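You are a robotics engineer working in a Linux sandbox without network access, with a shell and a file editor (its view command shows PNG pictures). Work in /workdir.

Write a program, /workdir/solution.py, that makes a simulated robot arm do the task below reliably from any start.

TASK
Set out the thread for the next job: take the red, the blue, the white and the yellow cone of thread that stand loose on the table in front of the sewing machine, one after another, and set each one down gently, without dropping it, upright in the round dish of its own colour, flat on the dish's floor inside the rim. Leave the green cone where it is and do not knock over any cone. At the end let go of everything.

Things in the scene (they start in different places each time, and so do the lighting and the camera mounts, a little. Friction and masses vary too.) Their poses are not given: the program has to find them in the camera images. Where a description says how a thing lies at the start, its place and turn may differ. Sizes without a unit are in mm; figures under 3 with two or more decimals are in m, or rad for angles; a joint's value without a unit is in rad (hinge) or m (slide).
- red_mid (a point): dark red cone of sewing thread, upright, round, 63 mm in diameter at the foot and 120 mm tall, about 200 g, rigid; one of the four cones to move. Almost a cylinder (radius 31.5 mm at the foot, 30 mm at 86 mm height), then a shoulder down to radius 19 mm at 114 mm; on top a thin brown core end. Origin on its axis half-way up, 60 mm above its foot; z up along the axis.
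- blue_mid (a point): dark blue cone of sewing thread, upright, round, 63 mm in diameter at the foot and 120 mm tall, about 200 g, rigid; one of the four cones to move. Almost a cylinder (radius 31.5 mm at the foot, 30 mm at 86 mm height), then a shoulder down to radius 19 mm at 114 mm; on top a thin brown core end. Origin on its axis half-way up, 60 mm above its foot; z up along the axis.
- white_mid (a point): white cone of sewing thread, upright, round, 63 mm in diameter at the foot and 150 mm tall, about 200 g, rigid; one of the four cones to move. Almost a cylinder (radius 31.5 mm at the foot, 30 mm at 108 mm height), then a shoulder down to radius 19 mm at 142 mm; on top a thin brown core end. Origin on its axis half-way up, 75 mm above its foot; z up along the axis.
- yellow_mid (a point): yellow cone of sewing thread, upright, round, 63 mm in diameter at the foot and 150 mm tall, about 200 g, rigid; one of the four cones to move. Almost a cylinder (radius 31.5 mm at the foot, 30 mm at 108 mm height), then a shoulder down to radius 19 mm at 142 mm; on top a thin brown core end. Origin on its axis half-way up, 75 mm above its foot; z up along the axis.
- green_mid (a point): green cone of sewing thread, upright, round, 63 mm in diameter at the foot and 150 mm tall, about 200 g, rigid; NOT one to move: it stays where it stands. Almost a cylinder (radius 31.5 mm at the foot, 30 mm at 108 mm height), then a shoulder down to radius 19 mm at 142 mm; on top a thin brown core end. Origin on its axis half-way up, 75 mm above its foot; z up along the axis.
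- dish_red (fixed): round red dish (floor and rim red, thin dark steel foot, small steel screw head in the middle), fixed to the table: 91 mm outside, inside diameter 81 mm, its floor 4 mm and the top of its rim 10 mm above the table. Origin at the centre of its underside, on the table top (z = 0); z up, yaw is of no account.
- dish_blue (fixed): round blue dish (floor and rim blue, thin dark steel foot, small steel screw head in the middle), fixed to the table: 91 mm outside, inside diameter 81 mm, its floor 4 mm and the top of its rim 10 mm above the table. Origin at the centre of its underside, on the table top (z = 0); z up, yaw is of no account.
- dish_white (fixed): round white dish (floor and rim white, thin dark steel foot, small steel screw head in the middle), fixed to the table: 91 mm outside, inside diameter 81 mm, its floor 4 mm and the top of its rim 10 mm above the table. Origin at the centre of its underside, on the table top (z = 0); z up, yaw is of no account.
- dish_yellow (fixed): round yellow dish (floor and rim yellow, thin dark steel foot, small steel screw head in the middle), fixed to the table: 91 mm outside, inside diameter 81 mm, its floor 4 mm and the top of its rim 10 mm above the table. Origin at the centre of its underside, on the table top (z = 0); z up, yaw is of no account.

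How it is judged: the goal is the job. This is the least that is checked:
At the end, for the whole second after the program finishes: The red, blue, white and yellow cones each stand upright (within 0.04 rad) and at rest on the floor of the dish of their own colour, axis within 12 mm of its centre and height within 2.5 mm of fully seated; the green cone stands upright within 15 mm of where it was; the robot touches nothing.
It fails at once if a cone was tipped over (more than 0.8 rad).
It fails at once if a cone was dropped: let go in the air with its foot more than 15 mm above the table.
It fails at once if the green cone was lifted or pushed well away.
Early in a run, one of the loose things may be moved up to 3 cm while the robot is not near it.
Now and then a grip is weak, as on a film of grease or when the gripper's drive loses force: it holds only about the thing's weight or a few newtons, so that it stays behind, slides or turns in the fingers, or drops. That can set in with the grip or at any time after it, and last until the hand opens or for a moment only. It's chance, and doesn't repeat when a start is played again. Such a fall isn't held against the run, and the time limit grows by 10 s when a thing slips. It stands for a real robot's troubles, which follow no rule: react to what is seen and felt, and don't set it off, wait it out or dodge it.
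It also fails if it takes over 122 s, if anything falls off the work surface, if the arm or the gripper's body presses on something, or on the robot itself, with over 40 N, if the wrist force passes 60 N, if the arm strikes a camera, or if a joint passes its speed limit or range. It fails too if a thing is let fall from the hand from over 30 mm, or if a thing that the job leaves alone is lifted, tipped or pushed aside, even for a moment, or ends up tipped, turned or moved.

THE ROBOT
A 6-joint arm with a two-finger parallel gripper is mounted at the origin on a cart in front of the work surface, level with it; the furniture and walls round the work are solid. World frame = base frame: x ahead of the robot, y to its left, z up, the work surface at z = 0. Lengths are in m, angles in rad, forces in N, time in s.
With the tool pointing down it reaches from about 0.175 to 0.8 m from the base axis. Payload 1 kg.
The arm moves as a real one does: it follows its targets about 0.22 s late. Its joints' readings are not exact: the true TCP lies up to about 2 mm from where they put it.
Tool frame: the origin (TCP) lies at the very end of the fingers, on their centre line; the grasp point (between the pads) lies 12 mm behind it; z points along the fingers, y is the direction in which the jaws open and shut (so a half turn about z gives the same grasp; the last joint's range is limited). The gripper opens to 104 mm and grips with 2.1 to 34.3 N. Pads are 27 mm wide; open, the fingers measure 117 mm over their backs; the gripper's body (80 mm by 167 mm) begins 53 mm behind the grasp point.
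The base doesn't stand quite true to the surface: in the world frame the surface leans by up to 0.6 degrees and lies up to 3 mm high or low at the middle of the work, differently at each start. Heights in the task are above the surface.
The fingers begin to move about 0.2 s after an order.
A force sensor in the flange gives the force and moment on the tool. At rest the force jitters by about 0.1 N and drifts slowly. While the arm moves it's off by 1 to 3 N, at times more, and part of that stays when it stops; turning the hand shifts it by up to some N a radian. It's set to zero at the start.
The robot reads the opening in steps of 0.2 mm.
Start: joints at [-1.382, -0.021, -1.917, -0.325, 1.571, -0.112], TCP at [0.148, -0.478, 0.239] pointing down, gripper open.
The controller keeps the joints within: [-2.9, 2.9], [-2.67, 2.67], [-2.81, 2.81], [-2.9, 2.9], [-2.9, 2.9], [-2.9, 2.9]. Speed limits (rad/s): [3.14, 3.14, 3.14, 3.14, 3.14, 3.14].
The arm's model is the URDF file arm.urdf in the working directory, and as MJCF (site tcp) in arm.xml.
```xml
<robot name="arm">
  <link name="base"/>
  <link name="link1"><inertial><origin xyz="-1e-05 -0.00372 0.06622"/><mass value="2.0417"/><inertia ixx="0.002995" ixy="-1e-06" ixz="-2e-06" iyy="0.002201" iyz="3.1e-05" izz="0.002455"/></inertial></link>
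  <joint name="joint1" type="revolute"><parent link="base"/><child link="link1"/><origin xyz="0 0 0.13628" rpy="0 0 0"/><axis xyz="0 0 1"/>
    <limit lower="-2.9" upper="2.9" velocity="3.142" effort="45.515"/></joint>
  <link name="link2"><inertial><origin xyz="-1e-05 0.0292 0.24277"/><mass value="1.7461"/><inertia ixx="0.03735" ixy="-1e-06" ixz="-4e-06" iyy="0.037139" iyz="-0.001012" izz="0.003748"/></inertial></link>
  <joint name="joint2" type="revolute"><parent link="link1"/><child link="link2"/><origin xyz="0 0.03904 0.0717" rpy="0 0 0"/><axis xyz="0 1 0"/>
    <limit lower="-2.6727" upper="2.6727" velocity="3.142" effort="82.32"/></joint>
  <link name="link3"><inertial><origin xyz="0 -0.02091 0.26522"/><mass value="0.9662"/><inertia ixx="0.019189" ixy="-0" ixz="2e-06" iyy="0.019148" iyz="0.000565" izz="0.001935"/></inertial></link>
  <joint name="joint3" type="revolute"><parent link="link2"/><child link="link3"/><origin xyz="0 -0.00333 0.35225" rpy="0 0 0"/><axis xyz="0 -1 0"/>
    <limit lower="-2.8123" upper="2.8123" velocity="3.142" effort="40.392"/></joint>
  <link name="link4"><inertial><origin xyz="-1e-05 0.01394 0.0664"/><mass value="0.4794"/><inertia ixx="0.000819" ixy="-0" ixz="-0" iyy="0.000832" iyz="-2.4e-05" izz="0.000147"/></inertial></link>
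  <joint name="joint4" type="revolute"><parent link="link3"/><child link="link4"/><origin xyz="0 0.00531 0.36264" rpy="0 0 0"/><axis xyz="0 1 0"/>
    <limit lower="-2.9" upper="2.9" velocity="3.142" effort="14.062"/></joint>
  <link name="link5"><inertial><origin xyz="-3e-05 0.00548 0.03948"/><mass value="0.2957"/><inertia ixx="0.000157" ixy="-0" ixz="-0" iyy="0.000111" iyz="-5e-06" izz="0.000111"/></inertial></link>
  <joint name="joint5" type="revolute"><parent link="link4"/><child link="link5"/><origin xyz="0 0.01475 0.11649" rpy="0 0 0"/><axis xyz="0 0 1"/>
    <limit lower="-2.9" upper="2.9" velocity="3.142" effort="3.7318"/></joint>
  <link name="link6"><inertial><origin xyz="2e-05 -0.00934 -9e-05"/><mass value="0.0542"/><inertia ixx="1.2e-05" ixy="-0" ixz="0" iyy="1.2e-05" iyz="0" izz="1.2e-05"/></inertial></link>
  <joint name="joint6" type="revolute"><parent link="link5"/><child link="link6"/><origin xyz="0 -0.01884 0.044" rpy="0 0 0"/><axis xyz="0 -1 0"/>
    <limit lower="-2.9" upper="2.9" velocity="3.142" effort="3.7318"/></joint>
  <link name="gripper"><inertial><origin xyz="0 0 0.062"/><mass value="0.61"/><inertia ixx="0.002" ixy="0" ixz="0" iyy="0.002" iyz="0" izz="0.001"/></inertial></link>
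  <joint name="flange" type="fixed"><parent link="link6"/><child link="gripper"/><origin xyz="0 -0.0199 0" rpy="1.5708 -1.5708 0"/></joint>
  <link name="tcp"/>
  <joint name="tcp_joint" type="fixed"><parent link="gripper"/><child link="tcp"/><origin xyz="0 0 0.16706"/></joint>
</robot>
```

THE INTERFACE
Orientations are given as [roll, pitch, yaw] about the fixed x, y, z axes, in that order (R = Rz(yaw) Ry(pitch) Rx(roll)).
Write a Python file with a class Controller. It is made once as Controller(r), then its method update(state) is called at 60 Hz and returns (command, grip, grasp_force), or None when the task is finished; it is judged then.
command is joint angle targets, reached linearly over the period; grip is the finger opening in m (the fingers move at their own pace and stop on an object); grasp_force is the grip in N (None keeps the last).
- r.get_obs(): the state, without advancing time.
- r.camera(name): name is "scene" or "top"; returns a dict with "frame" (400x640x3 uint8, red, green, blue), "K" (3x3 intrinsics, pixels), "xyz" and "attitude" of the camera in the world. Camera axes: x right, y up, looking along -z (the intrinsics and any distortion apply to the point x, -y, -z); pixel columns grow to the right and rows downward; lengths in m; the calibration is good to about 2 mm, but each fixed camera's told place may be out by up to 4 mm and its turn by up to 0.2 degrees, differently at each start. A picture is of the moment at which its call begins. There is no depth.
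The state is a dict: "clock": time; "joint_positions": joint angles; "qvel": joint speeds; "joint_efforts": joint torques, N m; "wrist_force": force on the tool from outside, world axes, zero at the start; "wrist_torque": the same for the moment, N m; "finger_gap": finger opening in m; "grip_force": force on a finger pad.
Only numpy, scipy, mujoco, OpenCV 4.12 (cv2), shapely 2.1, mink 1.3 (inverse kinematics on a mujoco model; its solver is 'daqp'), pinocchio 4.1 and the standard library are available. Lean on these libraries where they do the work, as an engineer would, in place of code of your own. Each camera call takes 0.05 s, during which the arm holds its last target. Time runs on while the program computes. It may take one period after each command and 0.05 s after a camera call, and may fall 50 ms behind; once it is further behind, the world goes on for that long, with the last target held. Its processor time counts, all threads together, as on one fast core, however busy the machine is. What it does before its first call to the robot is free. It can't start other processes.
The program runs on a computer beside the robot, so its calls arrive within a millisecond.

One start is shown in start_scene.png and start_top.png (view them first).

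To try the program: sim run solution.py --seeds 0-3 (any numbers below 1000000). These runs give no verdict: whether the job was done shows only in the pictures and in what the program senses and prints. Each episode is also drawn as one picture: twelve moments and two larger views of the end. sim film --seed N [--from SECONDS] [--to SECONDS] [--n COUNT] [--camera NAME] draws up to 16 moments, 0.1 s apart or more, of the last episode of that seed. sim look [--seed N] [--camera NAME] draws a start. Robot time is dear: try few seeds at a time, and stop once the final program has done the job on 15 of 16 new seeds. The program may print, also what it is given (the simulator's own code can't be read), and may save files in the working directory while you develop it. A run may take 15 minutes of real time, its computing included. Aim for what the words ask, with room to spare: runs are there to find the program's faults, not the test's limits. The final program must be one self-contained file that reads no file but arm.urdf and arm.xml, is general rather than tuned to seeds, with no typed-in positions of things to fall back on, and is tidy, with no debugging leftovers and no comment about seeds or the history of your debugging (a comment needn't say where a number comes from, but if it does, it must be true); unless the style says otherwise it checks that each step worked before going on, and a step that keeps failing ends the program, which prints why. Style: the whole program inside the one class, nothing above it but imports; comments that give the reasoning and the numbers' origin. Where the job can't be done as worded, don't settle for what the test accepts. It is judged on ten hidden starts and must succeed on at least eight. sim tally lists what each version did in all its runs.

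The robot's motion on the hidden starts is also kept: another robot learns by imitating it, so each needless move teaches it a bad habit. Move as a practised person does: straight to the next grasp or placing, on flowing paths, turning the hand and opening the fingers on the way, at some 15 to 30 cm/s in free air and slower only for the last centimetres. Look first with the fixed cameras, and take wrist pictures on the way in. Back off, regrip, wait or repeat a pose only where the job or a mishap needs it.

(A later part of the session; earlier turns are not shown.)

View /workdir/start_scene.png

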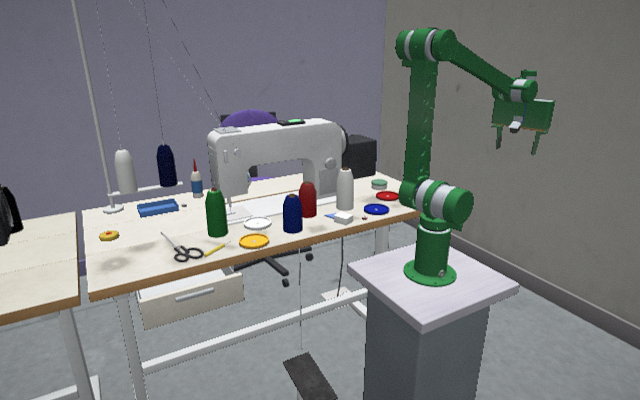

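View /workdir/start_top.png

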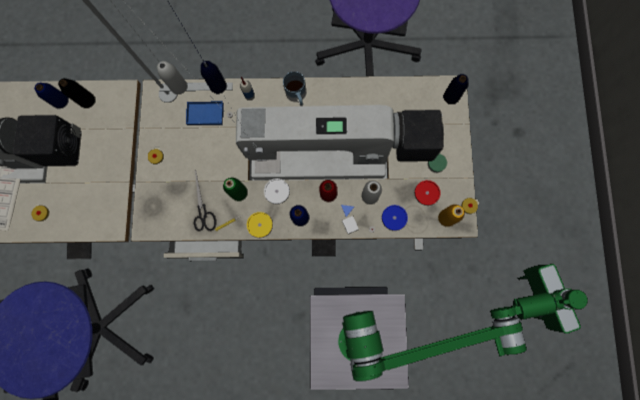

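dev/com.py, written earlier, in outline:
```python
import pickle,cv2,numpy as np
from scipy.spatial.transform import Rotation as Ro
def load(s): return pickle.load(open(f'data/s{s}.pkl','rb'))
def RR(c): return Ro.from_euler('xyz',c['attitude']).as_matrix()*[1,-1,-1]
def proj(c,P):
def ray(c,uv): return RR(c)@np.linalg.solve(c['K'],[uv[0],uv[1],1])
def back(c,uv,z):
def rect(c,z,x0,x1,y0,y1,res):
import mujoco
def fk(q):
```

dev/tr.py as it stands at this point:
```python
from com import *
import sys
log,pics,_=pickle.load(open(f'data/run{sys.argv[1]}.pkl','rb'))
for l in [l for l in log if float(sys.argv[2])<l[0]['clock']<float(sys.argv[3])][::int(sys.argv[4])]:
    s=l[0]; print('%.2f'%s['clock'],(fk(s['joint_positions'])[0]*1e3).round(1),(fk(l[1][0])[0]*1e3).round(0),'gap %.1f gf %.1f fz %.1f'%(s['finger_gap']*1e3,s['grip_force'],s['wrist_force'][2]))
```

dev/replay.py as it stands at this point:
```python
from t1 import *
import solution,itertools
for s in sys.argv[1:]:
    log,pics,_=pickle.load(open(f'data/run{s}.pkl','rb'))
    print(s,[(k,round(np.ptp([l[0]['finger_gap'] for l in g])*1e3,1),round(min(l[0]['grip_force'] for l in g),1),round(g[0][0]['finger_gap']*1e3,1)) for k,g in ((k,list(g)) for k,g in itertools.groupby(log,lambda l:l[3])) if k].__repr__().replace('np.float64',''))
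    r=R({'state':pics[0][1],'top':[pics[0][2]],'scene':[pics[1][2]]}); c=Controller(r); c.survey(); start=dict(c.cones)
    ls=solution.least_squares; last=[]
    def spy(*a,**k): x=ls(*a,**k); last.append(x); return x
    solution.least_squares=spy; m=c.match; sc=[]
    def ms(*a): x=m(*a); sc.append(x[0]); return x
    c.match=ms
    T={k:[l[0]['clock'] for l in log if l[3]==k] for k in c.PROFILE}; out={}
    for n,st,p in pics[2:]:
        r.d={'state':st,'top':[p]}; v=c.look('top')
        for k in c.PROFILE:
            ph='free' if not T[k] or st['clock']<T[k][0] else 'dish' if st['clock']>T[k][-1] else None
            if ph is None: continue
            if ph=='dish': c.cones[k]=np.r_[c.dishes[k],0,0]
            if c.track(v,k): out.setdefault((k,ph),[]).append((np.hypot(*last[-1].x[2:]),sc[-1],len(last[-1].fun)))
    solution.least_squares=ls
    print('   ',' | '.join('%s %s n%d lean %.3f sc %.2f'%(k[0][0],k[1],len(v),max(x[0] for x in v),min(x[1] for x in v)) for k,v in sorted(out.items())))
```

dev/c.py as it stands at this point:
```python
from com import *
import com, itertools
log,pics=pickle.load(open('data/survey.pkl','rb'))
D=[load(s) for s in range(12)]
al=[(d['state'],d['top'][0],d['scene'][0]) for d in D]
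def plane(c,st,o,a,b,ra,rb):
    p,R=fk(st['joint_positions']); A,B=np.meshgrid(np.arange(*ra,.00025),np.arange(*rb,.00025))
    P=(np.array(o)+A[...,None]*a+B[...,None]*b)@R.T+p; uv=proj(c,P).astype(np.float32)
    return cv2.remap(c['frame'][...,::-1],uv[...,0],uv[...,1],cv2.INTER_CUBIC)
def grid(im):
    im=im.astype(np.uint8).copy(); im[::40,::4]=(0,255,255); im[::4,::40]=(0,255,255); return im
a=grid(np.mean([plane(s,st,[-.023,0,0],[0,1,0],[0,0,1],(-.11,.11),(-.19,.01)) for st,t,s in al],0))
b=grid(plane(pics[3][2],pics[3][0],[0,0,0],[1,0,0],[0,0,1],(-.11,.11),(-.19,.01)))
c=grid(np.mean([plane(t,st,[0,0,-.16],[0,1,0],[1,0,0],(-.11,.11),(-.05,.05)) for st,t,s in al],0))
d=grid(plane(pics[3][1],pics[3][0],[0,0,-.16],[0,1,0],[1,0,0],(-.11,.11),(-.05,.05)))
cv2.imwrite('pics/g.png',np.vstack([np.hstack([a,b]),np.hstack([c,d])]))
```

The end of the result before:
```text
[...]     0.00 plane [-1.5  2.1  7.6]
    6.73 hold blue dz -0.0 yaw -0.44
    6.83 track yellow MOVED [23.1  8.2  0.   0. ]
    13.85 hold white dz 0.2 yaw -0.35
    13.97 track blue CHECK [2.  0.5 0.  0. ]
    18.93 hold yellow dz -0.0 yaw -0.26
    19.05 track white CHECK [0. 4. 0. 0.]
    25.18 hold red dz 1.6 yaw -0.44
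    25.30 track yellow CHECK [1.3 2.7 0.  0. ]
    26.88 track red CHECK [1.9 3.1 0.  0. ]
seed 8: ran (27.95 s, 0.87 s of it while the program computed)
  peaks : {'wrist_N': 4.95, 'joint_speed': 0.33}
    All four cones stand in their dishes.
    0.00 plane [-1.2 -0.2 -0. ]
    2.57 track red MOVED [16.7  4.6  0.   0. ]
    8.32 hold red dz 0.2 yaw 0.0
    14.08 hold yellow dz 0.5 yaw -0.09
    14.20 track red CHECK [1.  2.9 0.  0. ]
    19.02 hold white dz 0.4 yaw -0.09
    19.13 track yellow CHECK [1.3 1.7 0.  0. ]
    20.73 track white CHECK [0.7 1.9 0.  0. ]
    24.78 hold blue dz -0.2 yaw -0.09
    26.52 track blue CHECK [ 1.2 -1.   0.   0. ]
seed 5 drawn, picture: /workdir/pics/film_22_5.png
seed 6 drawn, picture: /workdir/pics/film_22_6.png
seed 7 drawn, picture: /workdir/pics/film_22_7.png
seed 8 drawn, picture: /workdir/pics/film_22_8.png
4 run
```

```bash
cd /workdir; cat > dev/crops.py <<'E'
from com import *
import sys
rows=[]
for s in sys.argv[1:]:
    log,pics,_=pickle.load(open(f'data/run{s}.pkl','rb')); ims=[]
    for n,st,c in [p for p in pics if p[0]=='top'][:9]:
        im=cv2.resize(c['frame'][150:260,190:500,::-1],None,fx=2,fy=2,interpolation=cv2.INTER_CUBIC); cv2.putText(im,'%s %.2f'%(s,st['clock']),(3,15),0,.6,(0,255,255),1); ims.append(im)
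    rows+=[np.hstack(ims[i:i+3]) for i in (0,3,6)]
cv2.imwrite('pics/g.png',np.vstack(rows))
E
python dev/crops.py 5 6; python dev/tr.py 5 3 6.4 10; python dev/tr.py 6 11.2 14.9 10; sim film --seed 6 --from 11 --to 15.2 --n 12 --camera scene; sim film --seed 5 --from 1.5 --to 6.5 --n 16 --camera top
```

View /workdir/pics/g.png

```text
3.02 [ 486.7 -228.6  138.4] [ 498. -222.  108.] gap 90.0 gf 0.0 fz 1.1
3.18 [ 497.  -222.4  117.7] [ 498. -222.   82.] gap 90.0 gf 0.0 fz 1.4
3.35 [ 499.2 -220.7   93.2] [ 498. -222.   65.] gap 90.0 gf 0.0 fz 1.1
3.52 [ 499.4 -220.2   73.3] [ 498. -222.   58.] gap 90.0 gf 0.0 fz 0.2
3.68 [ 499.3 -220.5   62.6] [ 498. -222.   58.] gap 90.0 gf 0.0 fz 0.5
3.85 [ 499.  -221.4   59. ] [ 498. -222.   58.] gap 90.0 gf 0.0 fz 0.4
4.02 [ 498.8 -222.1   58.1] [ 498. -222.   58.] gap 79.2 gf 0.0 fz 0.8
4.23 [ 497.8 -223.9   57.8] [ 498. -222.   58.] gap 58.6 gf 0.2 fz 0.8
4.40 [ 497.7 -224.2   57.8] [ 498. -222.   58.] gap 56.4 gf 18.6 fz 0.8
4.57 [ 497.9 -223.6   57.8] [ 498. -222.   64.] gap 56.2 gf 19.1 fz 1.6
4.73 [ 496.3 -222.1   59.8] [ 498. -222.   79.] gap 56.4 gf 18.7 fz -2.3
4.90 [ 497.2 -220.8   72.4] [ 495. -220.  106.] gap 56.2 gf 19.2 fz -3.0
5.07 [ 495.2 -220.2   95.5] [ 474. -205.  124.] gap 56.2 gf 19.2 fz -2.9
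5.23 [ 481.1 -211.2  117.9] [ 440. -179.  125.] gap 56.4 gf 18.7 fz -1.6
5.40 [ 452.2 -190.2  124.5] [ 416. -162.  110.] gap 56.2 gf 19.2 fz -2.1
5.57 [ 427.7 -169.8  115.2] [ 411. -159.   85.] gap 56.2 gf 19.2 fz -1.8
5.73 [ 416.5 -161.4   95.1] [ 411. -159.   71.] gap 56.2 gf 19.2 fz -1.1
5.90 [ 413.2 -159.4   78.7] [ 411. -159.   65.] gap 56.2 gf 18.7 fz -1.6
6.07 [ 412.1 -158.9   69.4] [ 411. -159.   63.] gap 56.4 gf 18.7 fz -1.7
6.28 [ 413.7 -160.6   67.6] [ 411. -159.   68.] gap 56.4 gf 18.9 fz 6.7
11.21 [479.3 354.5  64.4] [480. 353.  64.] gap 80.7 gf 0.0 fz 0.5
11.43 [479.4 354.3  63.9] [480. 353.  64.] gap 60.3 gf 0.2 fz 0.7
11.59 [479.5 354.1  63.9] [480. 353.  64.] gap 56.5 gf 19.4 fz 0.9
11.76 [479.6 353.9  63.9] [480. 353.  70.] gap 56.5 gf 19.4 fz 1.1
11.93 [478.5 352.1  65. ] [480. 353.  83.] gap 56.5 gf 19.4 fz -2.0
12.09 [478.3 352.1  76.4] [481. 351. 111.] gap 56.5 gf 19.4 fz -2.4
12.26 [479.9 351.  100.6] [487. 334. 147.] gap 56.5 gf 19.4 fz -2.1
12.43 [484.9 339.1 133.2] [494. 303. 179.] gap 56.5 gf 19.4 fz -1.5
12.59 [491.4 312.9 165.8] [494. 266. 204.] gap 56.5 gf 19.4 fz -1.4
12.76 [495.2 279.3 195.3] [487. 223. 213.] gap 56.5 gf 19.4 fz -0.1
12.93 [491.  238.7 209.7] [476. 178. 213.] gap 56.5 gf 19.4 fz -1.4
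13.09 [481.5 194.5 213.6] [464. 133. 212.] gap 56.5 gf 19.4 fz -1.5
13.26 [470.  149.7 213.5] [455.  90. 203.] gap 56.5 gf 19.4 fz -2.9
13.43 [460.8 106.1 206.8] [454.  48. 183.] gap 56.5 gf 19.4 fz -1.8
13.59 [457.1  64.  191.1] [462.   8. 163.] gap 56.5 gf 19.4 fz -1.6
13.76 [462.2  23.6 172.6] [480. -28. 143.] gap 56.5 gf 19.4 fz -0.2
13.93 [474.9 -14.2 151.1] [497. -51. 116.] gap 56.5 gf 19.4 fz -2.4
14.09 [490.4 -42.7 127.3] [500. -55.  88.] gap 56.5 gf 19.4 fz -1.4
14.26 [498.6 -54.2 101.5] [500. -55.  74.] gap 56.5 gf 19.4 fz -1.1
14.43 [500.8 -56.4  83.3] [500. -55.  69.] gap 56.5 gf 19.4 fz -1.3
14.59 [500.8 -56.3  73.2] [500. -55.  67.] gap 56.5 gf 19.5 fz 2.1
14.81 [502.9 -54.7  72.3] [500. -55.  73.] gap 56.4 gf 19.6 fz 6.1
picture: /workdir/pics/part_1_6.png
picture: /workdir/pics/part_2_5.png
```

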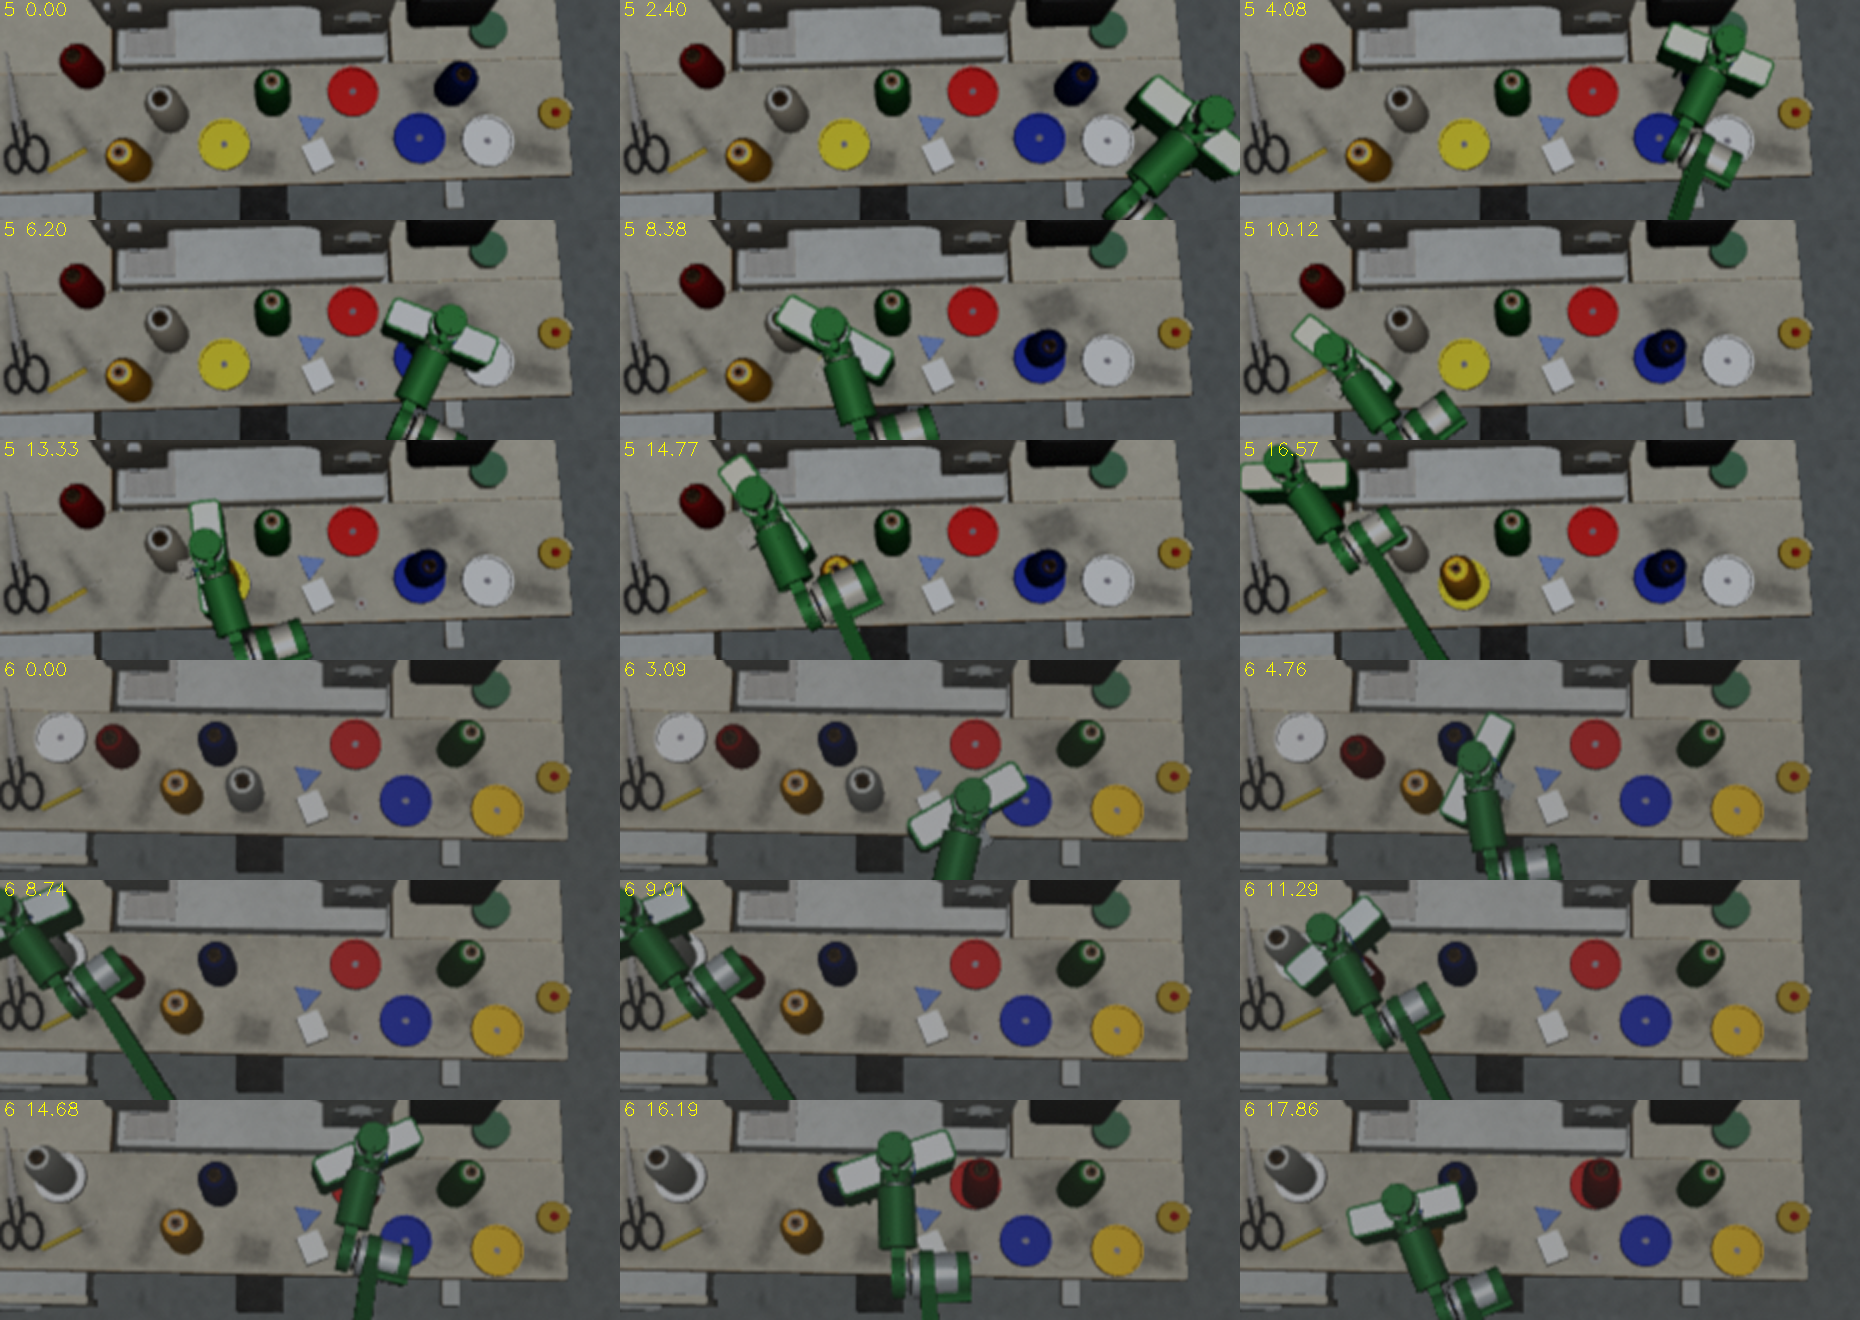

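```bash
cd /workdir; sim film --seed 5 --from 2.3 --to 3.1 --n 9 --camera top; python dev/tr.py 5 2.25 3.1 6
```

View /workdir/pics/part_3_5.png

```text
picture: /workdir/pics/part_3_5.png
2.27 [ 337.1 -339.6  188.2] [ 386. -303.  174.] gap 90.0 gf 0.0 fz 0.7
2.37 [ 358.5 -322.6  181.1] [ 408. -288.  169.] gap 90.0 gf 0.0 fz 0.4
2.52 [ 391.4 -298.7  172.5] [ 441. -264.  160.] gap 90.0 gf 0.0 fz 0.1
2.62 [ 413.4 -282.5  167. ] [ 463. -248.  154.] gap 90.0 gf 0.0 fz 0.3
2.72 [ 435.1 -266.7  161.5] [ 482. -234.  147.] gap 90.0 gf 0.0 fz 0.5
2.82 [ 456.2 -251.3  155.6] [ 494. -226.  137.] gap 90.0 gf 0.0 fz 0.9
2.92 [ 474.2 -238.   148.4] [ 498. -223.  123.] gap 90.0 gf 0.0 fz 0.3
3.02 [ 486.7 -228.6  138.4] [ 498. -222.  108.] gap 90.0 gf 0.0 fz 1.1
```

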